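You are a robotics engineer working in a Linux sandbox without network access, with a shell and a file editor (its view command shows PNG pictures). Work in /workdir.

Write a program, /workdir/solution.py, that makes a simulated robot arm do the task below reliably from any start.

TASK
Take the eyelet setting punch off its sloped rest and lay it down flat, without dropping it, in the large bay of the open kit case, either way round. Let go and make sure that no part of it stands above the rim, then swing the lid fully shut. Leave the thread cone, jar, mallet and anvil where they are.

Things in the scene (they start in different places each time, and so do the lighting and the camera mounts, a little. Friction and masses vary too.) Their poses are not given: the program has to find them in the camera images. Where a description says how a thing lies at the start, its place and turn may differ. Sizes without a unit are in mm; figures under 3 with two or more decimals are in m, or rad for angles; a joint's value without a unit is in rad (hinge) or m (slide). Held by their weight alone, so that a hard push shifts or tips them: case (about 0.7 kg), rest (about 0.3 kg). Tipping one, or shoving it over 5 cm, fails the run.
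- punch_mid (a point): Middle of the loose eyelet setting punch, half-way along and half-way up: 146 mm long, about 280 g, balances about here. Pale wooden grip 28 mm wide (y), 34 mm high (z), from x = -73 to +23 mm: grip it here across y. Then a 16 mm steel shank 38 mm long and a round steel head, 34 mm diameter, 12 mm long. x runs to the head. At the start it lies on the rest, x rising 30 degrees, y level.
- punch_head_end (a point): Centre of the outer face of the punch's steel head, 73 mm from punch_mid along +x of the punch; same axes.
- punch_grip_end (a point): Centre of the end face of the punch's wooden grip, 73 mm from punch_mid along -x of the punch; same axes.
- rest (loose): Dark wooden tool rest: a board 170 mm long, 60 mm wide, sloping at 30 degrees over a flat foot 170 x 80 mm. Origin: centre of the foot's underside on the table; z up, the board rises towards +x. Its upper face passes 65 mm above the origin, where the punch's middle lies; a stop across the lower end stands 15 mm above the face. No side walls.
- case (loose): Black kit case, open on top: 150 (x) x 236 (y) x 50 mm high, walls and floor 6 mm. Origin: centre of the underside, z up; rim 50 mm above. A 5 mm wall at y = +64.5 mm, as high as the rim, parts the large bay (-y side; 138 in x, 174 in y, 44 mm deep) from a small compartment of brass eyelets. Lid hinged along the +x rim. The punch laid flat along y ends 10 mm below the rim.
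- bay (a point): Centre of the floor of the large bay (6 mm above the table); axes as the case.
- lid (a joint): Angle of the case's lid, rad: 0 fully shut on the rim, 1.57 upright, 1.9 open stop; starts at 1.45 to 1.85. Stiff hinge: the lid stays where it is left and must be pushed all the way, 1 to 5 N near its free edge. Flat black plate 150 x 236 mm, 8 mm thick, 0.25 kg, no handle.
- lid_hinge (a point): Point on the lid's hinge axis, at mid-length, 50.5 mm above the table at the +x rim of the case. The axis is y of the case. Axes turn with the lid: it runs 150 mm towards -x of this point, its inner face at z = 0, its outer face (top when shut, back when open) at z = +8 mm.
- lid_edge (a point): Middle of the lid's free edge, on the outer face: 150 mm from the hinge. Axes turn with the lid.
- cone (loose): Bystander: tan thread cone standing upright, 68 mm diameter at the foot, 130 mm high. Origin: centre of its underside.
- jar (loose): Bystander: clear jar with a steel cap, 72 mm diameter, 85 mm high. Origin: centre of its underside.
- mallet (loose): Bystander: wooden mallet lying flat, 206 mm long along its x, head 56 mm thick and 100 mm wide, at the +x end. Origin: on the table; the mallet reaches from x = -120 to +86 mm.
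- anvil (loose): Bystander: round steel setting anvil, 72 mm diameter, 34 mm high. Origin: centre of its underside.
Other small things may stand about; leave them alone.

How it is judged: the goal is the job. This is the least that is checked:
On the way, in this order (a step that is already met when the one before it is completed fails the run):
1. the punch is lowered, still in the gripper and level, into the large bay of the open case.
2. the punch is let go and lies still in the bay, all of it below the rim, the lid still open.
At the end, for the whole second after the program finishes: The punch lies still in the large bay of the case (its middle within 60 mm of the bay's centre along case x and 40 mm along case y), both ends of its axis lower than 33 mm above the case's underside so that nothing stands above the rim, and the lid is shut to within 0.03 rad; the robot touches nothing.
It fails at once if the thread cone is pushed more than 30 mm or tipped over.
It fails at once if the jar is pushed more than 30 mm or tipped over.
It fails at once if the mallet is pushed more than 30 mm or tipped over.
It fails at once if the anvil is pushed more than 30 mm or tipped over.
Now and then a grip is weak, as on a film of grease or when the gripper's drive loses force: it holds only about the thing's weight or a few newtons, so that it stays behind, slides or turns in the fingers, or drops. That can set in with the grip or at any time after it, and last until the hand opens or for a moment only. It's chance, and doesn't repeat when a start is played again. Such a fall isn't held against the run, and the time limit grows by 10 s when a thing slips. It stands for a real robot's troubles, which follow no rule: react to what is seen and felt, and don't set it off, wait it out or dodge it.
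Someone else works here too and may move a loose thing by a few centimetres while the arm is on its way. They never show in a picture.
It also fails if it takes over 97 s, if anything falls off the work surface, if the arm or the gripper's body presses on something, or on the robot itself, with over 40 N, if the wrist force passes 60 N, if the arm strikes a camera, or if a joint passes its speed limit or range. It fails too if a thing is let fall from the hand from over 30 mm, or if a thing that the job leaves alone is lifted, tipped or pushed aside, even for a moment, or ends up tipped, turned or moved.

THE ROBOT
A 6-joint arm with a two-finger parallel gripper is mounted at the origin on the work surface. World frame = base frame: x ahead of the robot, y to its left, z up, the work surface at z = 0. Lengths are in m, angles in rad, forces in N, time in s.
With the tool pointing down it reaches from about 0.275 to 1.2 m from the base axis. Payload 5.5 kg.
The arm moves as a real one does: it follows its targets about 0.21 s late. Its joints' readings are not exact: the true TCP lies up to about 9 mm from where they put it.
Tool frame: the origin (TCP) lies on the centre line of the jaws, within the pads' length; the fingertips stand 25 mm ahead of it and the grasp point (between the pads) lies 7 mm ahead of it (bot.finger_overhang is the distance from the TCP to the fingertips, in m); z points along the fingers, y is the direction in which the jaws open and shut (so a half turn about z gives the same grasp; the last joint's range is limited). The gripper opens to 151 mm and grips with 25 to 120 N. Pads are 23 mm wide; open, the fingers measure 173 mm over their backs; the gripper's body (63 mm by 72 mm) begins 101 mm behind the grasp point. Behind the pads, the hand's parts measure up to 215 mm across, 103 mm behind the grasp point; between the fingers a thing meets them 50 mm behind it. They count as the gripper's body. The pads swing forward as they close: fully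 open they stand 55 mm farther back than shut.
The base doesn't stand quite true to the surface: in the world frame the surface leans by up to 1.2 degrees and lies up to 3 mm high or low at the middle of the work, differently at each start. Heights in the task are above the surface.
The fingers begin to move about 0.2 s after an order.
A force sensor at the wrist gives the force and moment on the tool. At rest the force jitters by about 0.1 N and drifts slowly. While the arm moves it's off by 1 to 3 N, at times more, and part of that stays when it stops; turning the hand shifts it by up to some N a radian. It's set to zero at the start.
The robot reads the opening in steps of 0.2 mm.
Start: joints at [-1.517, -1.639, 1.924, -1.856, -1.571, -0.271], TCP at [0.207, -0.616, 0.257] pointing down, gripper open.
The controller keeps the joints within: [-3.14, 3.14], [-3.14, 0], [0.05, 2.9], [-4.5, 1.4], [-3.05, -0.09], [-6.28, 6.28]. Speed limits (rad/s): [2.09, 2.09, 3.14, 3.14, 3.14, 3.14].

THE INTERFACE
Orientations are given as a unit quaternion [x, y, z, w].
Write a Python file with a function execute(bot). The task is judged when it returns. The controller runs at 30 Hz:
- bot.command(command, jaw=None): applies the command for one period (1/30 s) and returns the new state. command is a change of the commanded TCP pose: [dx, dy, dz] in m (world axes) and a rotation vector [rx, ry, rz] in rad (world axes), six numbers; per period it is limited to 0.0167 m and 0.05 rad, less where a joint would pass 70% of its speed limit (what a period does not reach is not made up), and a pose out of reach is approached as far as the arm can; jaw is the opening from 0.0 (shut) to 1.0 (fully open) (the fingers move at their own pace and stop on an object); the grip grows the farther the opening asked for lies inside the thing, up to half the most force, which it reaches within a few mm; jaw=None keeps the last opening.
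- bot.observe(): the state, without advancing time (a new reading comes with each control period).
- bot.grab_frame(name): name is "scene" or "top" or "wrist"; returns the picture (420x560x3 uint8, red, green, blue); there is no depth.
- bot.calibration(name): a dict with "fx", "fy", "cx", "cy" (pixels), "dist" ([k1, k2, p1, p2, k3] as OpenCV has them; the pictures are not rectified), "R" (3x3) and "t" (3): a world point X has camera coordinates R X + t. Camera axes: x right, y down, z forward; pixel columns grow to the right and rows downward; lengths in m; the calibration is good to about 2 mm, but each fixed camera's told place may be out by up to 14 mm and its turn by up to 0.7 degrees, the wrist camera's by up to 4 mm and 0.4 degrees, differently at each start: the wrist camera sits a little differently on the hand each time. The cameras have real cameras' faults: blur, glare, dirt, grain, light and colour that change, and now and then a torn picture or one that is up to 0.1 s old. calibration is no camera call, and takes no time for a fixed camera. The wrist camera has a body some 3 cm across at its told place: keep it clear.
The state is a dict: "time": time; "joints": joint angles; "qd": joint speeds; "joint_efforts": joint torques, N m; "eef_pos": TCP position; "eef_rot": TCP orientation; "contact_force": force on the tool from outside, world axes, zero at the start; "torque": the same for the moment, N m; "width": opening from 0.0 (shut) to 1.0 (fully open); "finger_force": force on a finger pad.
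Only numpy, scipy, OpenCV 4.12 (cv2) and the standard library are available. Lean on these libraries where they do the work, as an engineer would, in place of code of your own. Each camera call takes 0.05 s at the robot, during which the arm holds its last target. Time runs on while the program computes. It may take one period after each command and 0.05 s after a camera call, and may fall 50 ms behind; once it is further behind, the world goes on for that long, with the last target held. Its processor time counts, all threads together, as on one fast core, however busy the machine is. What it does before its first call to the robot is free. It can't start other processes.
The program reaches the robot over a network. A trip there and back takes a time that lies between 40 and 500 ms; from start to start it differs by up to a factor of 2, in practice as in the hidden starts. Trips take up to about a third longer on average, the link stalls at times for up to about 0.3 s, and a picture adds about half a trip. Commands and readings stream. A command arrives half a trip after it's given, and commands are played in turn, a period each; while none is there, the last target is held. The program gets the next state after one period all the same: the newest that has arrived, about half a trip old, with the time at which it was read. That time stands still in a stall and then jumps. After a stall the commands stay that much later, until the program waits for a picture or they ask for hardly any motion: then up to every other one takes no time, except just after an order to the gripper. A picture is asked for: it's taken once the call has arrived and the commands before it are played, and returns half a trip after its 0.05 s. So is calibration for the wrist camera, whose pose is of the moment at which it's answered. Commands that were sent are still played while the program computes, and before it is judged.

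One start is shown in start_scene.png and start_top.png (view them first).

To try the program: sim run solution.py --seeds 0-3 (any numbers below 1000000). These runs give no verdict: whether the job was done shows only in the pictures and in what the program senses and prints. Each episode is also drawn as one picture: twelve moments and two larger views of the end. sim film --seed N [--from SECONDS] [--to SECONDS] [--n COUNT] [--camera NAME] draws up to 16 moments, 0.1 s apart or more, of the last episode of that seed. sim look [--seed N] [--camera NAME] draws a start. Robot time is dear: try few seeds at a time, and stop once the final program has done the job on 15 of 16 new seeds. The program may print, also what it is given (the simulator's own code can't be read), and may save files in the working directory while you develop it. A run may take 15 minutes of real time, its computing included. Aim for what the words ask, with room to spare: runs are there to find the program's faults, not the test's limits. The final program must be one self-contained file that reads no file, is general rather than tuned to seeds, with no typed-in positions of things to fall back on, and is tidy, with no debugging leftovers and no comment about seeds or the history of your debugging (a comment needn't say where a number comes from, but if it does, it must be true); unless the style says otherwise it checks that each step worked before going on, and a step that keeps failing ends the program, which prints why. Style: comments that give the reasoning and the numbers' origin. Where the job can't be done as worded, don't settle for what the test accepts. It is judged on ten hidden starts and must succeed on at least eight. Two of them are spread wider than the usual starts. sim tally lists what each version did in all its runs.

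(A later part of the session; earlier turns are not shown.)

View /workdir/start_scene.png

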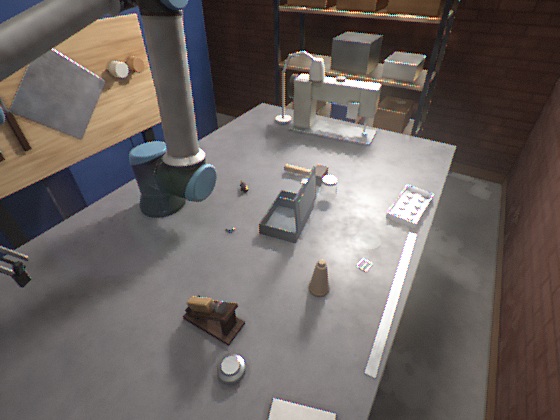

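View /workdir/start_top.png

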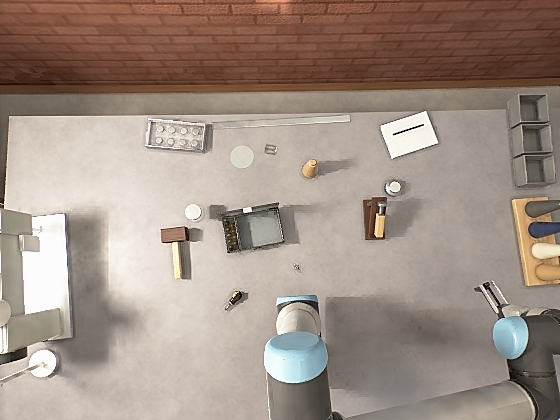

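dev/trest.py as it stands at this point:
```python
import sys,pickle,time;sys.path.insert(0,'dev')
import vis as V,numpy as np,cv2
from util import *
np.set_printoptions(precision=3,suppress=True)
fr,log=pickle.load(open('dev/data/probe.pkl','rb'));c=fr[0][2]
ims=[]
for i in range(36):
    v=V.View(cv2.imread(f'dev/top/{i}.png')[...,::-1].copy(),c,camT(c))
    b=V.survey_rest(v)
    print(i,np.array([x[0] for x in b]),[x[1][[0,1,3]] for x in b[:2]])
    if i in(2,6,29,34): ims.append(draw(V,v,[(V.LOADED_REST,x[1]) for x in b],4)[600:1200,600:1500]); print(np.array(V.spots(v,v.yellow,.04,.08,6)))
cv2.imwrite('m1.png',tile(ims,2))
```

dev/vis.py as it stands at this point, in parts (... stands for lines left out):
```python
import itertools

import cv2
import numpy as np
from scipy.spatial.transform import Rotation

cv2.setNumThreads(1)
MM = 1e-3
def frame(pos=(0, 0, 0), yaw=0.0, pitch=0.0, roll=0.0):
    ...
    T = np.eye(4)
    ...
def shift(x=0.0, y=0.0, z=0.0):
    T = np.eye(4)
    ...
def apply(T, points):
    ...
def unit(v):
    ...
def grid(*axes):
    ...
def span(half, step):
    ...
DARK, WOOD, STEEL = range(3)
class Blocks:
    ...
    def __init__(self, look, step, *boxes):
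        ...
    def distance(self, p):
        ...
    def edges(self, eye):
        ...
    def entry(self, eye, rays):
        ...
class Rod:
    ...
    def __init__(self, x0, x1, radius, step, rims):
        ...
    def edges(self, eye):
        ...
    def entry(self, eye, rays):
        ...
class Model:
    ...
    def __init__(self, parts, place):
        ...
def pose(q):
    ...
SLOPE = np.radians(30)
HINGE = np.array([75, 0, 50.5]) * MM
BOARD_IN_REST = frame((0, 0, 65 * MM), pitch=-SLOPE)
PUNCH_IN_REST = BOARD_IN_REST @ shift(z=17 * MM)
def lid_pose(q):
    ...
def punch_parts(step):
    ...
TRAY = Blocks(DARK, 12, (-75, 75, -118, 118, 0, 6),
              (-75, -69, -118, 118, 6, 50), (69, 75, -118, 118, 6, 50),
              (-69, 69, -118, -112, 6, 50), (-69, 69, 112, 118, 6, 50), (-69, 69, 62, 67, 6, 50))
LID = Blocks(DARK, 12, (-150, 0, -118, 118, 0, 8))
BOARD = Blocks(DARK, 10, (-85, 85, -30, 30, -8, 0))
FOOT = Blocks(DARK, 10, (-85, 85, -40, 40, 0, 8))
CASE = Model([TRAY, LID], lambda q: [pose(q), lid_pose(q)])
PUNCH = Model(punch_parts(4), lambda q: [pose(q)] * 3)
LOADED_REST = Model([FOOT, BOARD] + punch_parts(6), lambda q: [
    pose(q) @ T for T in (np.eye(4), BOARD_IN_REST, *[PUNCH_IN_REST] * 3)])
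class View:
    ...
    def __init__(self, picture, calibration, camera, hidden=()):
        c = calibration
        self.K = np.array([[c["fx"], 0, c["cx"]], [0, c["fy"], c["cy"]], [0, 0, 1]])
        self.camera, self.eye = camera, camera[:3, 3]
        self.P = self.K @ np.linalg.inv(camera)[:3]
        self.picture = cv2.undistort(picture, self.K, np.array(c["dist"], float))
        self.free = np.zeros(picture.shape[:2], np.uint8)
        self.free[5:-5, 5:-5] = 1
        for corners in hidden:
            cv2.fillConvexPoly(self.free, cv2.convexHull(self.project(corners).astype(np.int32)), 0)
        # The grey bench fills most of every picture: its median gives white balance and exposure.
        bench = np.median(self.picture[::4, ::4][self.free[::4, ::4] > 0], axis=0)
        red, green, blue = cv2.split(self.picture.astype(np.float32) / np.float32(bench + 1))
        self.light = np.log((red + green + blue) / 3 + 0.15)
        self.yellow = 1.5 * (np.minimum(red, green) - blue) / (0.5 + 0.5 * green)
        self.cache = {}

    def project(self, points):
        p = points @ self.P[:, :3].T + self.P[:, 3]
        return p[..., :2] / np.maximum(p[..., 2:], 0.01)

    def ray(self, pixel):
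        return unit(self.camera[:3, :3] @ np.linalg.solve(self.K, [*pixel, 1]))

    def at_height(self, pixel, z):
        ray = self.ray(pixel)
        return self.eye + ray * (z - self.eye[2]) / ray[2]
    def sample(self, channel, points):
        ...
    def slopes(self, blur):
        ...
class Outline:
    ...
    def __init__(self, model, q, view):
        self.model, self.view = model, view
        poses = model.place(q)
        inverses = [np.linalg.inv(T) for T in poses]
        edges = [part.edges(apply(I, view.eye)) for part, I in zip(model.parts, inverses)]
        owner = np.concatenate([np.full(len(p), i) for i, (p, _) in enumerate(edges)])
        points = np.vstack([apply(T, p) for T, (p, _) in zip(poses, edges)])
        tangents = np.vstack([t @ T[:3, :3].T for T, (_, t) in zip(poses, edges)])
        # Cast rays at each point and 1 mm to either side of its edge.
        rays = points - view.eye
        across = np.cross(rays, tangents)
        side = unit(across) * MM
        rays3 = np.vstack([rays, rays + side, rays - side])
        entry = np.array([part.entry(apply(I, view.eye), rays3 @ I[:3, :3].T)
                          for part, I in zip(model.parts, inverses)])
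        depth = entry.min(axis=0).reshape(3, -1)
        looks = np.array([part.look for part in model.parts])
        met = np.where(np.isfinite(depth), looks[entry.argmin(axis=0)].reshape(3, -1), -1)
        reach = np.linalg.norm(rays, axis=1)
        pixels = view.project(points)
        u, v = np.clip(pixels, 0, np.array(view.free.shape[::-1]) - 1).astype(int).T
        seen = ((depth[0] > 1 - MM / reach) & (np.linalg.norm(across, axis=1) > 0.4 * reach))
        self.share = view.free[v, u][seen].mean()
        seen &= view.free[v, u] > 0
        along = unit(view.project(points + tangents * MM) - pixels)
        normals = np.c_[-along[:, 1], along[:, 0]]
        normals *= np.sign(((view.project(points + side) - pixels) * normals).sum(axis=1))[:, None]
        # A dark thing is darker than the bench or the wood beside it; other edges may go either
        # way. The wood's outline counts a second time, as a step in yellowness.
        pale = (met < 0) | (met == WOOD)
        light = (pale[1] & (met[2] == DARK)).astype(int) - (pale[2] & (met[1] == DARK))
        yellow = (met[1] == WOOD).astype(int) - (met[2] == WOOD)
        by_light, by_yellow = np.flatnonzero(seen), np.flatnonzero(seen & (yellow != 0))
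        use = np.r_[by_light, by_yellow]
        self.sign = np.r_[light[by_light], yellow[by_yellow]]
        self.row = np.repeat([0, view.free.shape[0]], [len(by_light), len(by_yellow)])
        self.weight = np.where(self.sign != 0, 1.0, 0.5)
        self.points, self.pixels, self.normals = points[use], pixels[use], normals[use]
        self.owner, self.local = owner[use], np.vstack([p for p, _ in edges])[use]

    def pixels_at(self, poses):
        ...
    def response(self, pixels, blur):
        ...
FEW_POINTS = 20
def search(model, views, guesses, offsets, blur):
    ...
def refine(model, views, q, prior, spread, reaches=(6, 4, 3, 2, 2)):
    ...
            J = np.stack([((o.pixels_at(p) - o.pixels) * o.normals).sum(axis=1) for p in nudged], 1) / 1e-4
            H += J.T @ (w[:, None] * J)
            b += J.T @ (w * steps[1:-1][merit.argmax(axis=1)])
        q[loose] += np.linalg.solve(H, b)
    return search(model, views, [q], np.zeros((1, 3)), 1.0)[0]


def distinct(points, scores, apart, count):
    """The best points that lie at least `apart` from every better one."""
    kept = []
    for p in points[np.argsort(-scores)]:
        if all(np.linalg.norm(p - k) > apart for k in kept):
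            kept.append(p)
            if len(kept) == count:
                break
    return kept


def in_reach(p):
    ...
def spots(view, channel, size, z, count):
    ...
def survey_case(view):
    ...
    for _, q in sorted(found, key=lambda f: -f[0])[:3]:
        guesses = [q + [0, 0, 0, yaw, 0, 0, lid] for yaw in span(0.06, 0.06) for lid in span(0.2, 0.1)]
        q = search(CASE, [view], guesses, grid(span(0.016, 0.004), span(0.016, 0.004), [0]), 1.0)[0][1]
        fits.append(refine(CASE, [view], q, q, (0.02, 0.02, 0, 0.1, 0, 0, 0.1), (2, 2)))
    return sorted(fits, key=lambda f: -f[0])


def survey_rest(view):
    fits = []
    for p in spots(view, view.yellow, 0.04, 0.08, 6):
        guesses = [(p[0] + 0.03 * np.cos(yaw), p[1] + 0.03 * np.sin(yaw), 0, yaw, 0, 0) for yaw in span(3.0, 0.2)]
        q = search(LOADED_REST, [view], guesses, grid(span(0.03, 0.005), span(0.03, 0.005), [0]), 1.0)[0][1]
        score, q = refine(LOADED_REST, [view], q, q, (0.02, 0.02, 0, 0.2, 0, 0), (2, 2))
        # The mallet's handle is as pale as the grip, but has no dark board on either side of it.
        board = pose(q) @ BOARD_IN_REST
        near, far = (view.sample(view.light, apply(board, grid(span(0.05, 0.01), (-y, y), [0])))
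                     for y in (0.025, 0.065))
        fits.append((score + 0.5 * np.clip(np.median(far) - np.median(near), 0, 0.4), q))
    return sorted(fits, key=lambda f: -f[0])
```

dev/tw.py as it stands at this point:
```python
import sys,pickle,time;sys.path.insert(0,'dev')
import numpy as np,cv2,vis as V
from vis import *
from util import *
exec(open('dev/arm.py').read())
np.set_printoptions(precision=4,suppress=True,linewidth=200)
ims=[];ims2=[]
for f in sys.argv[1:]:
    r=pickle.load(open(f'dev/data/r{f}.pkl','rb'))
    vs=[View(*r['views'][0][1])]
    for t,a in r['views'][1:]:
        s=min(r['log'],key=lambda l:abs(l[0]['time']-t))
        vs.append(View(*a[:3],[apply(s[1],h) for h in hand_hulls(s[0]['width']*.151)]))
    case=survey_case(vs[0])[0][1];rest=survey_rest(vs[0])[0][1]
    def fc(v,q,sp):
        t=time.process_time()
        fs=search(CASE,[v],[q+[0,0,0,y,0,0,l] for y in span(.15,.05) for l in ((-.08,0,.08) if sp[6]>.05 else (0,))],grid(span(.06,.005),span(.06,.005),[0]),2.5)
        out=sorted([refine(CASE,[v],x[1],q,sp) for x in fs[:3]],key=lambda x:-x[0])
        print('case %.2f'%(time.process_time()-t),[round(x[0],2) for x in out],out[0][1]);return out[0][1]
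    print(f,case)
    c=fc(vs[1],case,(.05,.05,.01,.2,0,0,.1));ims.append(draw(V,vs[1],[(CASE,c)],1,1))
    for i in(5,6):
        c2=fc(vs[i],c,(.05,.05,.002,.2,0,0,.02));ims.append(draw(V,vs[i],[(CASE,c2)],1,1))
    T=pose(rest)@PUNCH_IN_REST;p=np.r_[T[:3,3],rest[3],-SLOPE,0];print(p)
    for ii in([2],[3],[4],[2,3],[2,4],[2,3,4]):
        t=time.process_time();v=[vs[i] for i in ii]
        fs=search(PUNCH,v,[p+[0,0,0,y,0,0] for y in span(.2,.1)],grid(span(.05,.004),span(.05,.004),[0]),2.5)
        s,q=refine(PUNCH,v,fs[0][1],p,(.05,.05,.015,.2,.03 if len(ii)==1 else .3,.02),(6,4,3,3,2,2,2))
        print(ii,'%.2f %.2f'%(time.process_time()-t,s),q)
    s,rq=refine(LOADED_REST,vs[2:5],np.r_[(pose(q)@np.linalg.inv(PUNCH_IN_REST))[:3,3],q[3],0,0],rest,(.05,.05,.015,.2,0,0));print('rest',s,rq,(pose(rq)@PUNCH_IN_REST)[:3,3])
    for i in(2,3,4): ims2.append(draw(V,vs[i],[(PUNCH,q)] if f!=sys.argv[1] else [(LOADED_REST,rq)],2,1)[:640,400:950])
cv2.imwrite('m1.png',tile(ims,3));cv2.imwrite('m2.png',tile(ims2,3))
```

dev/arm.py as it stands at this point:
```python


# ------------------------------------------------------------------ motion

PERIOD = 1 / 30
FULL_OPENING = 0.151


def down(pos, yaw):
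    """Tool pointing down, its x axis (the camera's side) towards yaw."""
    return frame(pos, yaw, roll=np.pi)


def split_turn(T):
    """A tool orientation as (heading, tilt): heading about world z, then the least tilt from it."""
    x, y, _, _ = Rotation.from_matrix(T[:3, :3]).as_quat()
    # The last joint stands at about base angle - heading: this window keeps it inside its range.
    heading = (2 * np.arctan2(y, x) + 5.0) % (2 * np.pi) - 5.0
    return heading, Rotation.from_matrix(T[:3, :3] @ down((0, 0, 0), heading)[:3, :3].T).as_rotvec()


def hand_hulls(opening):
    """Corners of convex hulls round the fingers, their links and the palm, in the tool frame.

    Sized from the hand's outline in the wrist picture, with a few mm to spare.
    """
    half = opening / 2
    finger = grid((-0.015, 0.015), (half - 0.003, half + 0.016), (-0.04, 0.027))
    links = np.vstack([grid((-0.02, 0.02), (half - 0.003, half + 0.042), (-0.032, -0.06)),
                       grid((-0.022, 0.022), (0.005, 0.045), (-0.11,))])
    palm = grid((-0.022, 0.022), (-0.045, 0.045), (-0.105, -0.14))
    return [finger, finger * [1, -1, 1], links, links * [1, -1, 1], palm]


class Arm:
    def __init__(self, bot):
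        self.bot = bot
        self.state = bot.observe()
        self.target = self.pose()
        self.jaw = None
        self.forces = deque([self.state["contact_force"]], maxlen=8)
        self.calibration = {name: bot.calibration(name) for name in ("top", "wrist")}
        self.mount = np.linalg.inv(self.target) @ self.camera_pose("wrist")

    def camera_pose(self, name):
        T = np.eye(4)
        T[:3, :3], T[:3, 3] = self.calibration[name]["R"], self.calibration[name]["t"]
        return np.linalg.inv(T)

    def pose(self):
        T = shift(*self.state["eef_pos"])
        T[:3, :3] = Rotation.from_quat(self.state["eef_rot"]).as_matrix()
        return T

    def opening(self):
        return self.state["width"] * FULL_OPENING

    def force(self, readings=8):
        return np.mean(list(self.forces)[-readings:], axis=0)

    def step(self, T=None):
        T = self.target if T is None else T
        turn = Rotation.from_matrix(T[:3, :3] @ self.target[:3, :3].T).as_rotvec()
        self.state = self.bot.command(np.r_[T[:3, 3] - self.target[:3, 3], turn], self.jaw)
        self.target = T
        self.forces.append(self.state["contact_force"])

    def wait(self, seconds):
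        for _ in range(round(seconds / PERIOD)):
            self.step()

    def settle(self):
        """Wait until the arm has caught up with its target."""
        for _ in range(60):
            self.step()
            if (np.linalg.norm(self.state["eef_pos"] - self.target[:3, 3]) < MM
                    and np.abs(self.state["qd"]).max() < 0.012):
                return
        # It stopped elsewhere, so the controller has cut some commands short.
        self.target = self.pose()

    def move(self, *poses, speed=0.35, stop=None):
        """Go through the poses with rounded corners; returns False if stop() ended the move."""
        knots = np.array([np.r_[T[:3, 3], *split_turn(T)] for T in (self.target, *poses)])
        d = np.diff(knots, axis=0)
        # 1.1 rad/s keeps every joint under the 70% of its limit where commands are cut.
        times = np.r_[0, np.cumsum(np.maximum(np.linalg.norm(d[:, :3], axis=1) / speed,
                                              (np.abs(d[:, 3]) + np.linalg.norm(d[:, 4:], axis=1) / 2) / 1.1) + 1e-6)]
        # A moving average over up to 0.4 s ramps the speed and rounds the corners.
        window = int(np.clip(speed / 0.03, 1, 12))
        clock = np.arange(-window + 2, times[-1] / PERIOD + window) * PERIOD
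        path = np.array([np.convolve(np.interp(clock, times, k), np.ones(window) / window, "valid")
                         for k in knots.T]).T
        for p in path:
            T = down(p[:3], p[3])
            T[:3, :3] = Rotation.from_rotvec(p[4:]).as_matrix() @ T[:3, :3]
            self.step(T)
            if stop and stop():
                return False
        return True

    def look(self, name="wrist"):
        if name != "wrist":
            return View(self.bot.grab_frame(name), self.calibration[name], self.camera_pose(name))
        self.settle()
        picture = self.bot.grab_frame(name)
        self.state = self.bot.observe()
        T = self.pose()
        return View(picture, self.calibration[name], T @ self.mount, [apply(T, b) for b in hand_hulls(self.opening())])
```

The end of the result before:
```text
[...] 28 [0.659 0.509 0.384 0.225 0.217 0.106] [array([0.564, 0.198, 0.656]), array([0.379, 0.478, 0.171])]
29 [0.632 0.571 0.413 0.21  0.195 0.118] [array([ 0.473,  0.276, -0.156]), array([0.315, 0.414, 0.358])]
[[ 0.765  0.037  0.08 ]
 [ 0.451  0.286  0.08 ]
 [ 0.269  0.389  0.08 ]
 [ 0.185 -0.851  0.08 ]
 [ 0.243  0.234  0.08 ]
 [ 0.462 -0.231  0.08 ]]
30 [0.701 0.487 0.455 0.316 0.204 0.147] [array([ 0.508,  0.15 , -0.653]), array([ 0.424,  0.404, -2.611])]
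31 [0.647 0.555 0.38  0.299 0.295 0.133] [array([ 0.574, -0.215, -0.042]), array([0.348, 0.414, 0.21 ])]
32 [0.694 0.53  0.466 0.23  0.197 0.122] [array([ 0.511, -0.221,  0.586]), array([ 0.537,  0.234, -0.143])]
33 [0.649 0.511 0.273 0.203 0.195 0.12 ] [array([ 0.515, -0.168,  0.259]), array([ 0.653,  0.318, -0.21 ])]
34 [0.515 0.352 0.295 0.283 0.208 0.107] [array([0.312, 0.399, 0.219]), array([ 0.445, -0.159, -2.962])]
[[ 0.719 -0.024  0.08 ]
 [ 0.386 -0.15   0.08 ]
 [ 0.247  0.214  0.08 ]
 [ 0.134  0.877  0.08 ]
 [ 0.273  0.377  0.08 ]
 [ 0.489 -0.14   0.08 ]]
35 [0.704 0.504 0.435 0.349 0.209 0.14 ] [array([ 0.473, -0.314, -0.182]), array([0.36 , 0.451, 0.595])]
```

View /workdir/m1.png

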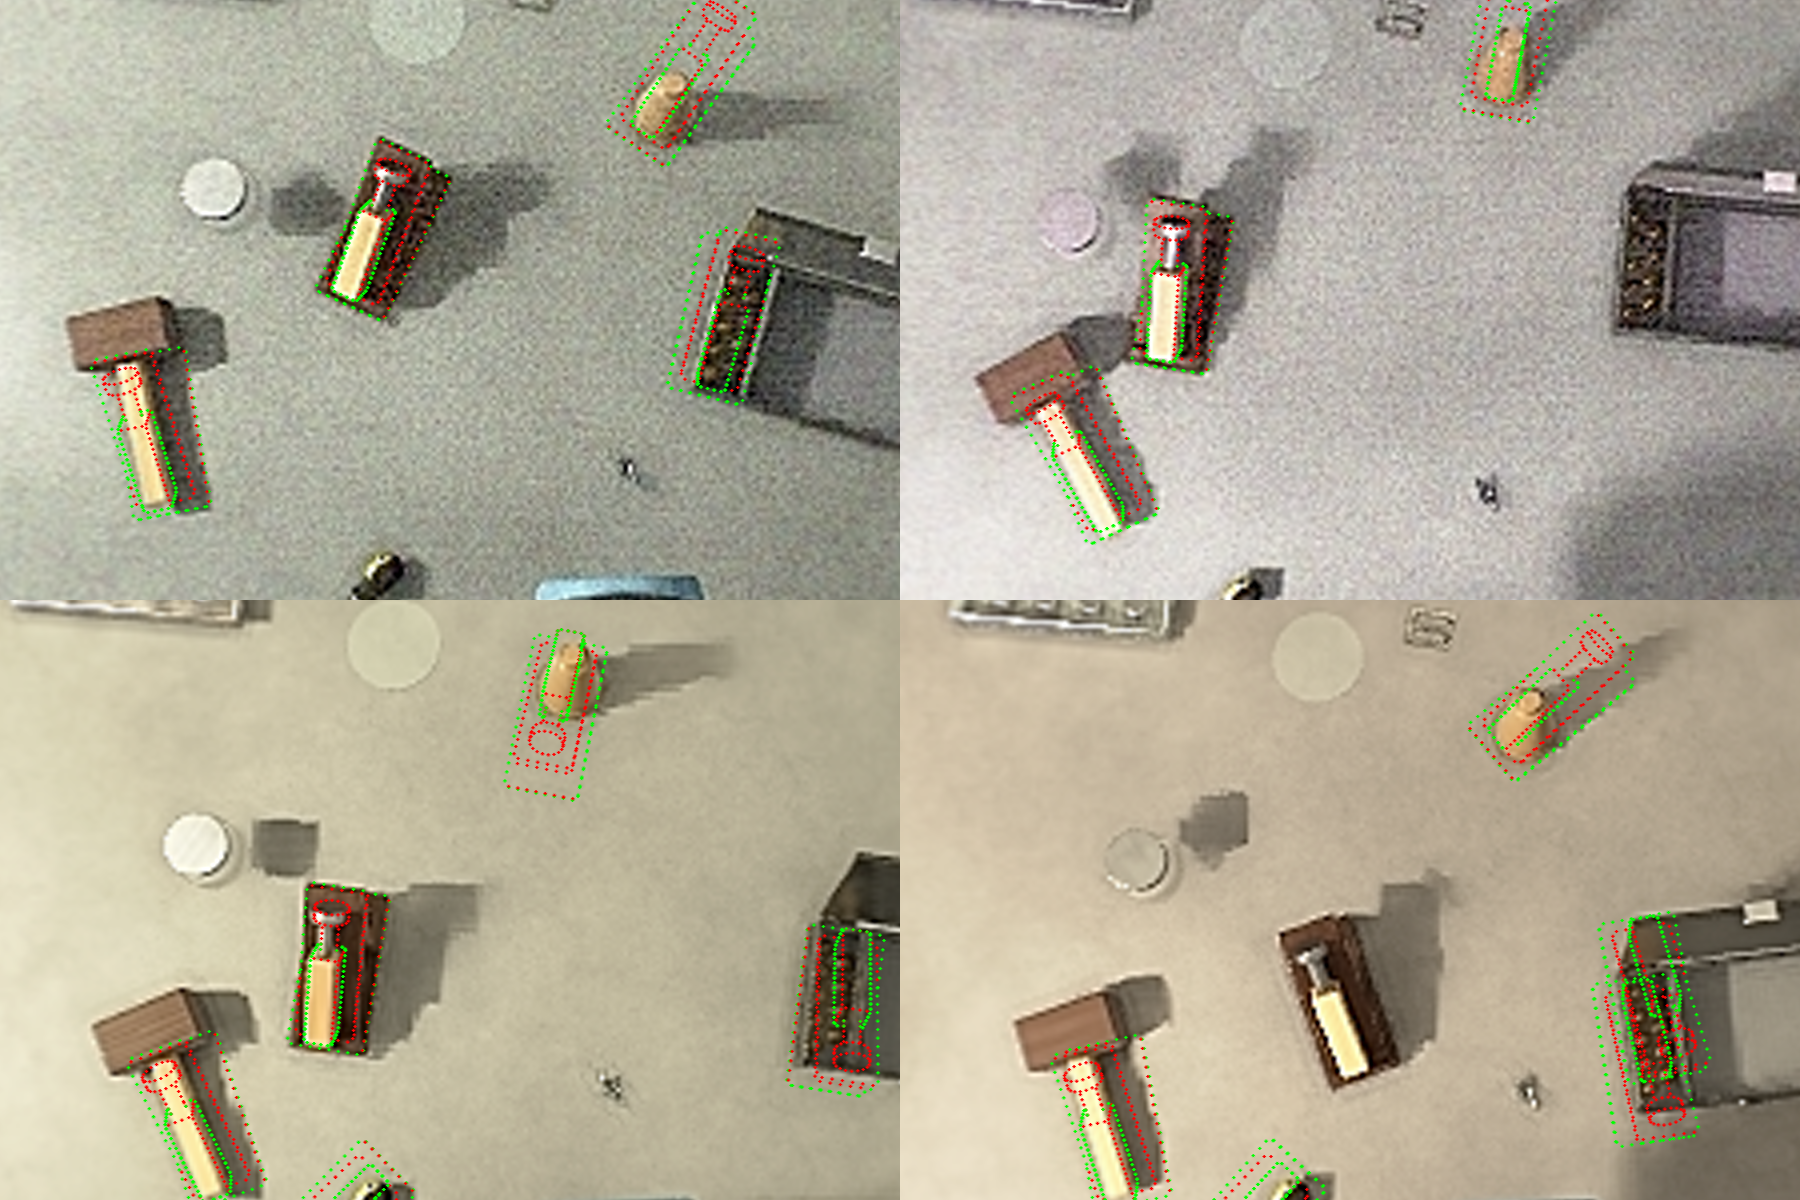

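```bash
cd /workdir; python3 - <<'E'
s=open('dev/vis.py').read()
s=s.replace('''        self.yellow = 1.5 * (np.minimum(red, green) - blue) / (0.5 + 0.5 * green)
''','''        self.yellow = 1.5 * (np.minimum(red, green) - blue)
        self.brown = (red - green) / (red + green + 0.2)
''')
a=s.index('def survey_rest')
s=s[:a]+'''def woodenness(view, q):
    """0..1: is the grip of a punch at q yellow, and does the yellow end where the grip does?

    The mallet's handle has the same colour and width, but is half as long again.
    """
    grip, shank, beyond = (np.median(view.sample(view.yellow, apply(pose(q), grid(xs, span(0.004, 0.004), [0]))))
                           for xs in np.array([(-58, -45, -30, -15, 0), (42, 46, 50, 54, 58),
                                               (-104, -100, -96, -92, -88)]) * MM)
    return np.clip((grip - max(shank, beyond, 0)) / max(grip, 0.1), 0, 1)


def brownness(view, q):
    """0..1: is there dark wood, not mere shadow, on both sides of a punch at q?"""
    board = apply(pose(q), grid(span(0.06, 0.01), (-0.024, 0.024), [-0.017]))
    return np.clip(np.median(view.sample(view.brown, board)) / 0.08, 0, 1)


def punch_on(rest):
    return np.r_[(pose(rest) @ PUNCH_IN_REST)[:3, 3], rest[3], -SLOPE, 0]


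def survey_rest(view):
    fits = []
    for p in spots(view, view.yellow, 0.04, 0.08, 6):
        guesses = [(p[0] + 0.03 * np.cos(yaw), p[1] + 0.03 * np.sin(yaw), 0, yaw, 0, 0) for yaw in span(3.0, 0.2)]
        q = search(LOADED_REST, [view], guesses, grid(span(0.03, 0.005), span(0.03, 0.005), [0]), 1.0)[0][1]
        score, q = refine(LOADED_REST, [view], q, q, (0.02, 0.02, 0, 0.2, 0, 0), (2, 2))
        fits.append((score + 0.15 * (woodenness(view, punch_on(q)) + brownness(view, punch_on(q))), q))
    return sorted(fits, key=lambda f: -f[0])
'''
open('dev/vis.py','w').write(s)
E
export OMP_NUM_THREADS=1; python3 dev/trest.py | grep array;  python3 dev/tw.py 287121 307019 286932 | grep -v case
```

```text
0 [0.608 0.402 0.337 0.306 0.141 0.13 ] [array([0.551, 0.192, 0.05 ]), array([0.333, 0.468, 0.413])]
1 [0.869 0.37  0.283 0.25  0.25  0.129] [array([ 0.555, -0.131,  0.35 ]), array([0.363, 0.477, 0.569])]
2 [0.779 0.423 0.242 0.126 0.068 0.055] [array([ 0.619,  0.232, -0.429]), array([0.404, 0.464, 0.196])]
3 [0.906 0.423 0.422 0.298 0.153 0.127] [array([ 0.538, -0.169, -0.371]), array([0.466, 0.444, 0.455])]
4 [0.794 0.393 0.32  0.293 0.151 0.147] [array([ 0.604,  0.209, -0.194]), array([0.392, 0.437, 0.407])]
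5 [0.849 0.327 0.311 0.282 0.237 0.113] [array([ 0.464, -0.213, -0.235]), array([ 0.466,  0.2  , -0.164])]
6 [0.669 0.289 0.275 0.274 0.186 0.185] [array([ 0.558,  0.339, -0.157]), array([0.371, 0.424, 0.427])]
7 [0.835 0.446 0.433 0.332 0.331 0.155] [array([ 0.541, -0.274,  0.049]), array([ 0.336,  0.499, -0.   ])]
8 [0.89  0.417 0.392 0.292 0.283 0.14 ] [array([0.544, 0.241, 0.26 ]), array([ 0.364,  0.49 , -0.186])]
9 [0.725 0.399 0.346 0.262 0.242 0.106] [array([ 0.583, -0.306, -0.064]), array([0.53 , 0.648, 1.996])]
10 [0.87  0.429 0.347 0.285 0.147 0.101] [array([0.584, 0.221, 0.211]), array([0.401, 0.418, 0.38 ])]
11 [0.683 0.229 0.115 0.114 0.081 0.05 ] [array([ 0.48 ,  0.129, -0.276]), array([0.73 , 0.027, 2.598])]
12 [0.777 0.322 0.28  0.177 0.11  0.095] [array([ 0.546, -0.306, -0.046]), array([ 0.432,  0.494, -0.169])]
13 [0.804 0.289 0.261 0.243 0.109 0.101] [array([ 0.563, -0.298, -0.352]), array([ 0.382,  0.436, -2.605])]
14 [0.808 0.323 0.272 0.213 0.151 0.105] [array([ 0.476, -0.173, -0.023]), array([0.412, 0.464, 0.562])]
15 [0.812 0.302 0.273 0.192 0.132 0.064] [array([ 0.446,  0.143, -0.403]), array([ 0.391,  0.416, -2.635])]
16 [0.801 0.38  0.318 0.286 0.232 0.156] [array([ 0.589, -0.128,  0.63 ]), array([ 0.57 ,  0.261, -0.173])]
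17 [0.823 0.36  0.344 0.291 0.144 0.128] [array([0.526, 0.236, 0.144]), array([0.75 , 0.045, 2.969])]
18 [0.782 0.338 0.312 0.237 0.193 0.186] [array([ 0.597, -0.228,  0.177]), array([0.425, 0.505, 1.971])]
19 [0.844 0.316 0.307 0.291 0.289 0.125] [array([ 0.555, -0.157,  0.208]), array([0.335, 0.483, 0.172])]
20 [0.825 0.376 0.319 0.316 0.286 0.145] [array([ 0.514, -0.15 ,  0.72 ]), array([ 0.339,  0.46 , -2.598])]
21 [0.809 0.346 0.298 0.278 0.153 0.139] [array([ 0.56 ,  0.221, -0.607]), array([0.374, 0.449, 0.189])]
22 [0.768 0.415 0.342 0.289 0.179 0.085] [array([ 0.59 , -0.18 ,  0.368]), array([ 0.386,  0.439, -2.425])]
23 [0.823 0.389 0.333 0.333 0.147 0.125] [array([ 0.457,  0.124, -0.35 ]), array([ 0.347,  0.479, -2.601])]
24 [0.868 0.42  0.389 0.314 0.311 0.121] [array([ 0.41 , -0.286, -0.266]), array([ 0.382,  0.504, -0.156])]
25 [0.779 0.337 0.27  0.139 0.095 0.066] [array([ 0.541,  0.068, -0.355]), array([ 0.375,  0.453, -0.004])]
26 [0.918 0.321 0.319 0.269 0.154 0.122] [array([ 0.586,  0.28 , -0.014]), array([0.427, 0.467, 0.395])]
27 [0.846 0.404 0.403 0.194 0.167 0.12 ] [array([ 0.61 , -0.299, -0.624]), array([0.787, 0.012, 2.988])]
28 [0.822 0.38  0.355 0.318 0.117 0.105] [array([0.564, 0.198, 0.655]), array([ 0.37 ,  0.477, -2.787])]
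29 [0.781 0.452 0.35  0.332 0.161 0.102] [array([ 0.473,  0.276, -0.157]), array([0.311, 0.419, 0.405])]
30 [0.824 0.341 0.34  0.249 0.159 0.085] [array([ 0.509,  0.151, -0.654]), array([ 0.415,  0.401, -2.614])]
31 [0.828 0.445 0.338 0.179 0.112 0.109] [array([ 0.577, -0.215, -0.044]), array([0.348, 0.414, 0.211])]
32 [0.804 0.472 0.37  0.287 0.159 0.11 ] [array([ 0.511, -0.221,  0.589]), array([ 0.537,  0.234, -0.14 ])]
33 [0.811 0.452 0.429 0.184 0.171 0.125] [array([ 0.514, -0.169,  0.26 ]), array([0.377, 0.506, 0.221])]
34 [0.726 0.448 0.337 0.173 0.154 0.142] [array([0.439, 0.173, 0.361]), array([0.312, 0.402, 0.223])]
35 [0.829 0.37  0.335 0.313 0.307 0.148] [array([ 0.473, -0.314, -0.18 ]), array([ 0.353,  0.307, -2.789])]
287121 [ 0.5208 -0.263   0.     -0.3517  0.      0.      1.8321]
[ 0.5421  0.1912  0.0797  0.0516 -0.5236  0.    ]
[2] 0.09 0.48 [ 0.5495  0.1948  0.0787  0.0861 -0.5095  0.0075]
[3] 0.07 0.49 [ 0.5478  0.193   0.087   0.0813 -0.536  -0.0017]
[4] 0.07 0.42 [ 0.5459  0.1924  0.0908  0.083  -0.5203 -0.0004]
[2, 3] 0.10 0.51 [ 0.5486  0.1934  0.0827  0.0813 -0.5132  0.0182]
[2, 4] 0.10 0.41 [ 0.549   0.1931  0.0839  0.0859 -0.5114  0.0126]
[2, 3, 4] 0.17 0.47 [ 0.5487  0.1933  0.0838  0.0806 -0.5149  0.0193]
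rest 0.4072702954935792 [0.5573 0.1933 0.006  0.074  0.     0.    ] [0.5488 0.1927 0.0858]
307019 [0.4441 0.3524 0.     0.1695 0.     0.     1.5488]
[ 0.6003 -0.2866  0.0797 -0.066  -0.5236  0.    ]
[2] 0.09 0.48 [ 0.5974 -0.2918  0.0796 -0.0756 -0.512   0.0076]
[3] 0.07 0.53 [ 0.5968 -0.2923  0.0859 -0.0803 -0.5263 -0.0025]
[4] 0.07 0.54 [ 0.5953 -0.2943  0.0867 -0.0775 -0.5237 -0.0004]
[2, 3] 0.10 0.57 [ 0.5974 -0.2921  0.0806 -0.0784 -0.5024  0.0114]
[2, 4] 0.11 0.49 [ 0.5957 -0.2941  0.0866 -0.0763 -0.5214  0.0102]
[2, 3, 4] 0.15 0.51 [ 0.5975 -0.2923  0.0812 -0.0803 -0.5061  0.0121]
rest 0.5001460716638663 [ 0.6059 -0.2941  0.003  -0.0893  0.      0.    ] [ 0.5974 -0.2933  0.0827]
286932 [ 0.4052  0.224   0.     -0.2235  0.      0.      1.4905]
[ 0.5236 -0.279   0.0797 -0.0541 -0.5236  0.    ]
[2] 0.08 0.53 [ 0.5326 -0.2955  0.0804 -0.0892 -0.5239  0.0008]
[3] 0.07 0.59 [ 0.5312 -0.297   0.0867 -0.0988 -0.5304 -0.0107]
[4] 0.07 0.53 [ 0.5279 -0.2982  0.0912 -0.0932 -0.5251 -0.0012]
[2, 3] 0.11 0.58 [ 0.5316 -0.297   0.0858 -0.0972 -0.5423 -0.0031]
[2, 4] 0.11 0.52 [ 0.5303 -0.2979  0.0895 -0.0906 -0.5422  0.0142]
[2, 3, 4] 0.15 0.55 [ 0.5314 -0.2973  0.0871 -0.0969 -0.5507  0.0102]
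rest 0.4465815327634369 [ 0.5406 -0.2981  0.0064 -0.0982  0.      0.    ] [ 0.5321 -0.2973  0.0861]
```

```bash
cd /workdir; cat > dev/head.py <<'E'
"""Lay the eyelet punch in the kit case and shut the lid.

The top camera gives rough places. Everything the hand touches is then measured again with the
wrist camera, by fitting a model's edges to the picture, just before it is touched: that cancels
most of the arm's own error and notices a thing that has been moved. Contacts are made by force.
A punch that slips is looked for and picked up again from where it lies.

Lengths are in m unless marked as mm. Sizes of things come from the task description.
"""
import copy
import itertools
from collections import deque
E
python3 - <<'E'
s=open('dev/vis.py').read()
s=s.replace("import itertools\n","",1)
s=s.replace('''    def ray(self''','''    def relative_to(self, T):
        """The same picture, with the frame T taking the place of the world."""
        view = copy.copy(self)
        view.camera = np.linalg.inv(T) @ self.camera
        view.eye, view.P = view.camera[:3, 3], self.P @ T
        return view

    def ray(self''')
s=s.replace("        self.share = view.free[v, u][seen].mean()\n","")
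s=s.replace('''def distinct(''','''def locate(model, views, prior, variants, offsets, spread):
    """Search round a prior pose, refine the three best starts and keep the best."""
    starts = search(model, views, np.asarray(prior) + variants, offsets, 2.5)
    return max((refine(model, views, q, prior, spread) for _, q in starts[:3]), key=lambda f: f[0])


def distinct(''')
open('dev/vis.py','w').write("import copy, itertools\n"+s)
E
cat > dev/job.py <<'E'


# ---------------------------------------------------------------- planning

GRIP_DEPTH = 0.014
STAND_OFF = 0.055
PICK_OPENING = 0.056
TIGHT_OPENING = 0.044
TAB = Blocks(STEEL, 12, (-153, -149, -18, 18, -20, 10))


def hand_points(opening):
    h = opening / 2 / MM
    return Blocks(STEEL, 5, (-12, 12, h, h + 11, -12, 25), (-12, 12, -h - 11, -h, -12, 25),
                  (-12, 12, h, h + 22, -32, -12), (-12, 12, -h - 22, -h, -32, -12),
                  (-20, 20, -h - 38, h + 38, -94, -32), (-36, 36, -45, 45, -200, -94),
                  (72, 108, -27, 9, -216, -180)).points


def clearance(points, poses, obstacles):
    """Least distance from tool-frame points, at any of the tool poses, to the obstacles."""
    world = np.vstack([apply(T, points) for T in poses])
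    return min(part.distance(apply(np.linalg.inv(T), world)).min() for part, T in obstacles)


def within_reach(T):
    wrist = T[:3, 3] - 0.374 * T[:3, 2]
    return np.hypot(*wrist[:2]) > 0.29


def in_bay(case, punch, margin=0.0):
    ends = apply(np.linalg.inv(pose(case)) @ pose(punch), [(-0.073, 0, 0), (0.073, 0, 0)])
    return bool(np.all(np.abs(ends[:, :2] - [0, -0.025]) < np.array([0.069, 0.087]) + margin))


# ----------------------------------------------------------------- the job

class Failure(Exception):
    pass


class Mishap(Exception):
    def __init__(self, what, where):
        super().__init__(what)
        self.where = np.array(where[:3])


SAFE_HEIGHT = 0.26
CARRY_HEIGHT = 0.17
GOOD_FIT = 0.22
FLIP = down((0, 0, 0), np.pi)


class Job:
    def __init__(self, bot):
        self.arm = Arm(bot)
        self.case = self.rest = None

    def say(self, text):
        print(f"{self.arm.state['time']:5.1f} s  {text}")

    def obstacles(self):
        rest = pose(self.rest)
        return [(TRAY, pose(self.case)), (LID, lid_pose(self.case)), (TAB, lid_pose(self.case)),
                (FOOT, rest), (BOARD, rest @ BOARD_IN_REST)]

    def travel(self, goal):
        arm = self.arm
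        via = [shift(z=SAFE_HEIGHT - T[2, 3]) @ T for T in (arm.target, goal) if T[2, 3] < SAFE_HEIGHT - 0.02]
        if not arm.move(*via, goal, stop=arm.pushed(20)):
            arm.halt()
            raise Failure("the hand met something on its way")

    # -- looking

    def track_case(self, view, lids=(0,)):
        known = len(lids) == 1
        variants = grid([0], [0], [0], span(0.18, 0.06), [0], [0], lids)
        score, q = locate(CASE, [view], self.case, variants, grid(span(0.07, 0.005), span(0.07, 0.005), [0]),
                          (0.05, 0.05, 0.002 if known else 0.01, 0.2, 0, 0, 0.02 if known else 0.2))
        self.say(f"case {score:.2f} {q}")
        if score > GOOD_FIT:
            self.case = q
        return score > GOOD_FIT

    def overlook_case(self, lids=(0,)):
        for height in (0.34, 0.38):
            self.travel(pose(self.case) @ down((0.06, 0, height), np.pi))
            view = self.arm.look()
            if self.track_case(view, lids):
                return view
        return None

    def find_case(self, candidates):
        for _, q in candidates:
            self.case = np.r_[q[:6], 1.65]
            if self.overlook_case(span(0.2, 0.1)):
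                return
        raise Failure("the case was not found")

    def find_punch_on_rest(self, candidates):
        for _, rest in candidates[:3]:
            side = np.sign(apply(np.linalg.inv(pose(rest)), self.arm.target[:3, 3])[1])
            punch, views = punch_on(rest), []
            for spot in ((0.03, 0.08 * side, 0.28), (0.035, -0.02 * side, 0.25)):
                self.travel(pose(rest) @ down(spot, np.pi))
                views.append(self.arm.look())
                score, punch, views = self.track_punch(punch, views, 0.012)
            if score > GOOD_FIT and min(woodenness(views[-1], punch), brownness(views[-1], punch)) > 0.4:
                return punch, views
        raise Failure("the punch was not found on its rest")

    def track_punch(self, punch, views, height_spread):
        """Fit the newest view; earlier ones add depth, unless the punch has moved since."""
        spread = (0.05, 0.05, height_spread, 0.2, 0.01, 0.01)
        score, q = locate(PUNCH, views[-1:], punch, grid([0], [0], [0], span(0.3, 0.1), [0], [0]),
                          grid(span(0.06, 0.004), span(0.06, 0.004), [0]), spread)
        self.say(f"punch {score:.2f} {q}")
        if len(views) > 1 and np.linalg.norm(q[:2] - punch[:2]) < 0.008 and abs(q[3] - punch[3]) < 0.08:
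            score, q = refine(PUNCH, views, q, q, (0.05, 0.05, 0.012, 0.2, 0.01, 0.01))
            self.say(f"punch joint {score:.2f} {q}")
            return score, q, views
        return score, q, views[-1:]

    def loose_punch_in(self, view):
        """The best punch-like thing in a view, taken as lying level: q, or None."""
        fits = []
        fine = view.eye[2] < 1
        for p in spots(view, view.yellow * view.free, 0.04, 0.04, 3 if fine else 6):
            guesses = [(*(view.at_height(view.project(p), z + 0.01) + [0.025 * np.cos(a), 0.025 * np.sin(a), -0.01]),
                        a, 0, 0) for a in np.arange(-np.pi, np.pi, np.pi / 15) for z in ((0.02, 0.07) if fine else (0.04,))]
            starts = search(PUNCH, [view], guesses, grid(span(0.03, 0.005), span(0.03, 0.005), [0]), 2.5 if fine else 1.0)
            for _, q in starts[:3]:
                score, q = refine(PUNCH, [view], q, q, (0.05, 0.05, 0.03, 0.2, 0.3, 0), (6, 4, 2) if fine else (2, 2))
                fits.append((score * woodenness(view, q), q))
        score, q = max(fits, key=lambda f: f[0], default=(0, None))
        self.say(f"loose punch {score:.2f} {q}")
        return q if score > 0.15 else None

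    def find_loose_punch(self, near):
        """Find the punch in any pose: first near where it was lost, then with the top camera."""
        arm = self.arm
        arm.set_opening(PICK_OPENING)
        for attempt in range(3):
            self.travel(down((near[0] + 0.07, near[1], 0.36), np.pi))
            first = arm.look()
            q = self.loose_punch_in(first)
            if q is None:
                self.travel(self.home)
                q = self.loose_punch_in(arm.look("top"))
                near = near if q is None else q[:3]
                continue
            # A second view from the other side of the axis gives height and slope.
            across = np.array([-np.sin(q[3]), np.cos(q[3]), 0])
            side = (first.eye - q[:3]) @ across
            spot = q[:3] + across * (side - 0.11 * np.sign(side)) + [0.04, 0, 0]
            self.travel(down((spot[0], spot[1], 0.30), np.pi))
            views = [first, arm.look()]
            ray = unit(first.eye - q[:3])
            offsets = grid(span(0.06, 0.005), span(0.009, 0.003), span(0.009, 0.003)) @ [ray / ray[2], (1, 0, 0), (0, 1, 0)]
            q[4:] = 0
            variants = grid([0], [0], [0], span(0.1, 0.1), span(0.75, 0.25), (0, np.pi / 2))
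            starts = search(PUNCH, views, q + variants, offsets, 2.5)
            score, q = max((refine(PUNCH, views, s, s, (0.05, 0.05, 0.05, 0.2, 0.3, 0.2)) for _, s in starts[:4]),
                           key=lambda f: f[0])
            self.say(f"loose punch, two views {score:.2f} {q} {woodenness(views[1], q):.2f}")
            if score > GOOD_FIT and woodenness(views[1], q) > 0.4:
                return q, views
            near = q[:3]
        raise Failure("the punch was lost and not found again")

    # -- picking up

    def plan_grasp(self, punch):
        """The grasp nearest to square-on at the balance point that has room: (tool pose, opening)."""
        axis = frame(punch[:3], punch[3], punch[4])
        obstacles = self.obstacles()
        best = (0, None, None)
        for opening in (PICK_OPENING, TIGHT_OPENING):
            points = hand_points(opening)
            for along, lean in grid((0, -0.015, -0.03), (0, 0.15, -0.15, 0.3, -0.3, 0.5, -0.5)):
                # Leaning lowers a corner of the 23 mm wide pads.
                T = axis @ frame((along, 0, 0), pitch=lean) @ shift(z=GRIP_DEPTH + 0.008 * abs(lean)) @ FLIP
                approach = [T @ shift(z=-d) for d in (0, STAND_OFF / 2, STAND_OFF, 2 * STAND_OFF)]
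                if T[2, 2] > -0.8 or not within_reach(approach[2]):
                    continue
                room = clearance(points, approach, obstacles)
                if room > 0.003:
                    return T, opening
                if room > best[0]:
                    best = (room, T, opening)
        return best[1:]

    def pick(self, punch, views, on_rest):
        arm = self.arm
        for attempt in range(4):
            if on_rest:
                self.rest = np.r_[(pose(punch) @ np.linalg.inv(PUNCH_IN_REST))[:3, 3], punch[3], 0, 0]
            grasp, opening = self.plan_grasp(punch)
            if grasp is None:
                raise Failure("there is no room for the fingers round the punch")
            arm.set_opening(opening)
            ready = grasp @ shift(z=-STAND_OFF)
            if attempt == 0:
                self.travel(ready)
            elif np.linalg.norm(ready[:3, 3] - arm.target[:3, 3]) > 0.008:
                arm.move(ready, speed=0.15, stop=arm.pushed(10))
            else:
                break
            score, punch, views = self.track_punch(punch, views + [arm.look()], 0.003)
            if score < GOOD_FIT:
                raise Mishap("the punch is not where it was", punch)
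        arm.move(ready, speed=0.1)
        if not arm.move(grasp @ shift(z=-0.008), speed=0.06, stop=arm.pushed(7)):
            arm.halt()
            arm.move(ready, speed=0.1)
            raise Mishap("a finger landed on something", punch)
        if not arm.move(grasp, speed=0.012, stop=arm.pushed(5)):
            arm.halt()
            arm.move(arm.target @ shift(z=-0.003), speed=0.02)
        arm.settle()
        arm.set_opening(0, wait=True)
        self.say(f"gripped {arm.opening() / MM:.1f} mm {arm.force()} {arm.state['finger_force']:.0f}")
        if not 0.024 < arm.opening() < 0.038:
            arm.set_opening(opening, wait=True)
            arm.move(ready, speed=0.1)
            raise Mishap("the fingers did not close on the grip", punch)
        return np.linalg.inv(arm.target @ FLIP) @ pose(punch)

    # -- laying down

    def carry(self, *poses, speed, limit=15):
        """Move with the punch in hand. Returns False if a force over the limit stopped the move."""
        arm, pushed = self.arm, self.arm.pushed(limit)
        arrived = arm.move(*poses, speed=speed, stop=lambda: pushed() or not arm.holding())
        if not arrived:
            arm.halt()
        self.check_hold()
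        return arrived

    def check_hold(self):
        if not self.arm.holding():
            raise Mishap("the punch slipped out of the fingers", self.arm.last_held)

    def track_in_hand(self, view, held):
        view = view.relative_to(self.arm.pose() @ FLIP)
        held = np.r_[held[:5], np.pi / 2 * (self.arm.opening() > 0.031)]
        spread = (0.02, 0.003, 0.002, 0.02, 0.05, 0)
        score, q = refine(PUNCH, [view], held, held, spread, (8, 6, 4, 3, 2))
        starts = search(PUNCH, [view], held + grid([0], [0], [0], [0], span(1.2, 0.15), [0]),
                        grid(span(0.05, 0.002), span(0.004, 0.002), span(0.01, 0.005)), 2.0)
        other, moved = refine(PUNCH, [view], starts[0][1], starts[0][1], spread)
        self.say(f"in hand {score:.2f} {q} | {other:.2f} {moved} {self.arm.force()}")
        return moved if other > max(1.25 * score, GOOD_FIT) else q

    def over_bay(self, held, x, height):
        """Tool pose that puts the punch level along case y, its middle at (x, bay centre, height)."""
        punch = frame((x, -0.025, height), np.pi / 2, held[4] - np.clip(held[4], -0.7, 0.7))
        return pose(self.case) @ punch @ np.linalg.inv(frame(held[:3], 0, held[4])) @ FLIP

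    def lay(self, in_hand):
        arm = self.arm
        held = np.r_[in_hand[0, 3], 0, in_hand[2, 3], 0, -np.arcsin(in_hand[2, 0]), 0]
        off = arm.target @ shift(z=-0.03)
        up = shift(z=max(CARRY_HEIGHT - off[2, 3], 0)) @ off
        hover = self.over_bay(held, -0.05, CARRY_HEIGHT - GRIP_DEPTH)
        route = [up, hover]
        load = np.vstack([hand_points(0.03)[::3], apply(FLIP @ pose(held), PUNCH.parts[0].points[::3]),
                          apply(FLIP @ pose(held), PUNCH.parts[2].rims)])
        if clearance(load, between(up, hover, 16), self.obstacles()[1:3]) < 0.025:
            route[1:1] = [shift(z=SAFE_HEIGHT + 0.02 - T[2, 3]) @ T for T in (up, hover)]
        if not (self.carry(off, speed=0.08) and self.carry(*route, speed=0.25)):
            raise Failure("the punch met something on its way to the case")

        for attempt in range(3):
            for x, height in ((-0.03, 0.10), (-0.02, 0.09)):
                for _ in range(3):
                    view = arm.look()
                    self.check_hold()
                    if self.track_case(view):
                        break
                else:
                    raise Failure("the case was not seen from above the bay")
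                held = self.track_in_hand(view, held)
                self.carry(self.over_bay(held, x, height), speed=0.15)
            seat = self.over_bay(held, -0.02, 0.023)
            if self.carry(shift(z=0.009) @ seat, speed=0.05, limit=7):
                break
            self.say("the punch met something above the floor")
            self.carry(self.over_bay(held, -0.04, CARRY_HEIGHT - GRIP_DEPTH), speed=0.1, limit=40)
        arm.settle()
        if self.carry(shift(z=-0.012) @ seat, speed=0.006, limit=4):
            self.say("no floor was felt")
        self.say(f"floor at {(arm.target[2, 3] - seat[2, 3]) / MM:.1f} mm")
        laid = arm.target @ FLIP @ pose(held)
        arm.set_opening(arm.opening() + 0.014, wait=True)
        arm.move(shift(z=0.05) @ arm.target, self.over_bay(held, -0.04, SAFE_HEIGHT), speed=0.2)
        return np.r_[laid[:3, 3], self.case[3] + np.pi / 2, 0, held[5]]

    def check_laid(self, punch):
        view = self.overlook_case()
        if view is None:
            raise Failure("the case was not seen after letting go")
        score, q, _ = self.track_punch(punch, [view], 0.01)
        if score < GOOD_FIT or not in_bay(self.case, q) or q[2] - self.case[2] > 0.036:
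            raise Mishap("the punch does not lie flat in the bay", punch)

    # -- shutting the lid

    def behind_lid(self, angle, radius):
        a = min(angle, np.pi / 2)
        corner = HINGE + radius * np.array([-np.cos(a), 0, np.sin(a)]) + 0.008 * np.array([np.sin(a), 0, np.cos(a)])
        corner[0] += 0.15 * max(-np.cos(angle), 0)
        return pose(self.case) @ down(corner + [0.0115, 0, 0.025], np.pi)

    def shut_lid(self):
        arm = self.arm
        arm.set_opening(0)
        start = self.case[6]
        angles = np.linspace(start + 0.16, 0.07, 24)
        path = [self.behind_lid(a, np.interp(a, (0.5, 1.9), (0.112, 0.13))) for a in angles]
        self.travel(shift(z=0.07) @ path[0])
        if not arm.move(path[0], speed=0.1, stop=arm.pushed(7)):
            arm.halt()
            return False
        swung = arm.move(*path[1:], speed=0.07, stop=arm.pushed(22))
        shut = self.behind_lid(0, 0.112)
        if swung:
            arm.settle()
            swung = arm.move(shift(z=-0.012) @ shut, speed=0.006, stop=arm.pushed(8))
        arm.halt()
        gap = arm.target[2, 3] - shut[2, 3]
        self.say(f"lid stop {swung} at {gap / MM:.1f} mm {arm.force()}")
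        arm.move(shift(z=0.02) @ arm.target, speed=0.1)
        return not swung and gap < 0.006

    def run(self):
        arm = self.arm
        self.home = arm.target
        top = arm.look("top")
        cases, rests = survey_case(top), survey_rest(top)
        arm.set_opening(PICK_OPENING)
        self.find_case(cases)
        punch, views = self.find_punch_on_rest(rests)
        for attempt in range(4):
            try:
                self.check_laid(self.lay(self.pick(punch, views, attempt == 0)))
                break
            except Mishap as mishap:
                self.say(mishap)
                punch, views = self.find_loose_punch(mishap.where)
        else:
            raise Failure("four tries did not get the punch into the bay")
        for attempt in range(3):
            felt = self.shut_lid()
            self.case[6] = 0
            seen = self.overlook_case((0, 0.15, 0.3, 0.6, 0.9, 1.2, 1.5, 1.8))
            if felt and seen and self.case[6] < 0.1:
                return self.say("done")
        raise Failure("the lid would not shut")


def execute(bot):
    job = Job(bot)
    try:
        job.run()
    except Failure as failure:
        job.say(f"stopped: {failure}")
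E
python3 - <<'E'
s=open('dev/arm.py').read()
a=s.index('    def move(');b=s.index('    def look')
s=s[:a]+'''    def move(self, *poses, speed=0.35, stop=None):
        """Go through the poses with rounded corners; returns False if stop() ended the move."""
        knots = np.array([to_knot(T) for T in (self.target, *poses)])
        d = np.diff(knots, axis=0)
        # 1.1 rad/s keeps every joint under the 70% of its limit where commands are cut.
        turning = (np.abs(d[:, 3]) + np.linalg.norm(d[:, 4:], axis=1)) / 1.1
        times = np.r_[0, np.cumsum(np.maximum(np.linalg.norm(d[:, :3], axis=1) / speed, turning) + 1e-6)]
        # A moving average over up to 0.4 s ramps the speed and rounds the corners.
        window = int(np.clip(speed / 0.02, 1, 12))
        clock = np.arange(-window + 2, times[-1] / PERIOD + window) * PERIOD
        path = np.array([np.convolve(np.interp(clock, times, k), np.ones(window) / window, "valid")
                         for k in knots.T]).T
        for knot in path:
            self.step(from_knot(knot))
            if stop and stop():
                return False
        return True

    def pushed(self, limit):
        """A test for the wrist force having changed by more than the limit from now on."""
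        before = self.force()
        return lambda: np.linalg.norm(self.force(2) - before) > limit

    def halt(self):
        """Take the target, which runs ahead of the arm, back to where the arm was last read."""
        here = self.pose()
        gap = np.linalg.norm(here[:3, 3] - self.target[:3, 3])
        turn = Rotation.from_matrix(here[:3, :3] @ self.target[:3, :3].T).magnitude()
        for T in between(self.target, here, 2 + int(max(gap / 0.01, turn / 0.03)))[1:]:
            self.step(T)
        self.settle()

    def holding(self):
        return self.opening() > 0.008

    def set_opening(self, opening, wait=False):
        self.jaw = opening / FULL_OPENING
        if wait:
            start, recent = self.opening(), deque(maxlen=5)
            for _ in range(50):
                self.step()
                if not recent or self.state["time"] > recent[-1][0]:
                    recent.append((self.state["time"], self.opening()))
                still = len(recent) == 5 and np.ptp([width for _, width in recent]) < 0.5 * MM
                if still and abs(self.opening() - start) > 3 * MM:
                    return

'''+s[b:]
s=s.replace('''def hand_hulls''','''def to_knot(T):
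    heading, tilt = split_turn(T)
    return np.r_[T[:3, 3], heading, tilt]


def from_knot(knot):
    T = down(knot[:3], knot[3])
    T[:3, :3] = Rotation.from_rotvec(knot[4:]).as_matrix() @ T[:3, :3]
    return T


def between(A, B, count):
    return [from_knot(k) for k in np.linspace(to_knot(A), to_knot(B), count)]


def hand_hulls''')
s=s.replace('''        self.forces.append(self.state["contact_force"])
''','''        self.forces.append(self.state["contact_force"])
        if self.opening() > 0.024:
            self.last_held = self.state["eef_pos"]
''')
s=s.replace('''        if name != "wrist":
''','''        self.settle()
        if name != "wrist":
''').replace('''        self.settle()
        picture''','''        picture''')
open('dev/arm.py','w').write(s)
E
cat > dev/build.sh <<'E'
cd /workdir
(cat dev/head.py; tail -n +2 dev/vis.py; cat dev/arm.py dev/job.py) > solution.py
cat solution.py dev/rec.py > dev/run.py
E
sh dev/build.sh; sim run dev/run.py --seeds 0
```

```text
seed 0: ran (41.03 s, 2.0 s of it while the program computed)
  peaks (forces smoothed over 0.04 s; joint_speed as a share of its limit): {'wrist_N': 46.9, 'joint_speed': 0.48}
  printed:
      4.5 s  case 0.50 [ 0.534 -0.269  0.    -0.348  0.     0.     1.797]
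      7.3 s  punch 0.54 [ 0.549  0.194  0.082  0.083 -0.522  0.001]
      9.0 s  punch 0.50 [ 0.548  0.193  0.086  0.083 -0.523  0.001]
      9.0 s  punch joint 0.55 [ 0.548  0.193  0.084  0.08  -0.522  0.002]
     11.3 s  punch 0.40 [ 0.548  0.193  0.089  0.084 -0.522  0.002]
     11.3 s  punch joint 0.50 [ 0.548  0.193  0.088  0.081 -0.524  0.001]
     14.3 s  gripped 26.0 mm [ 1.16  -4.464  4.34 ] 60
     18.2 s  case 0.39 [ 0.535 -0.268  0.001 -0.348  0.     0.     1.796]
     18.2 s  in hand 0.39 [-0.001  0.001 -0.013  0.011  0.01   0.   ] | 0.39 [-0.001  0.001 -0.014  0.01   0.01   0.   ] [ 1.213 -0.509 -2.989]
     19.9 s  case 0.45 [ 0.535 -0.268  0.001 -0.348  0.     0.     1.796]
     19.9 s  in hand 0.43 [-0.     0.001 -0.013  0.009  0.005  0.   ] | 0.43 [-0.     0.001 -0.013  0.009  0.006  0.   ] [ 1.389 -0.741 -3.458]
     24.8 s  floor at 0.7 mm
     29.8 s  case 0.51 [ 0.534 -0.269  0.    -0.348  0.     0.     1.794]
     29.8 s  punch 0.60 [ 0.512 -0.288  0.026  1.228  0.    -0.   ]
     36.9 s  lid stop False at 3.8 mm [-0.898 -2.328  6.872]
     39.3 s  case 0.60 [ 0.535 -0.27   0.002 -0.344  0.     0.     0.007]
     39.3 s  done
    REC /workdir/dev/data/r288016.pkl
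seed 0 drawn, picture: /workdir/pics/film_5_0.png
1 run
```

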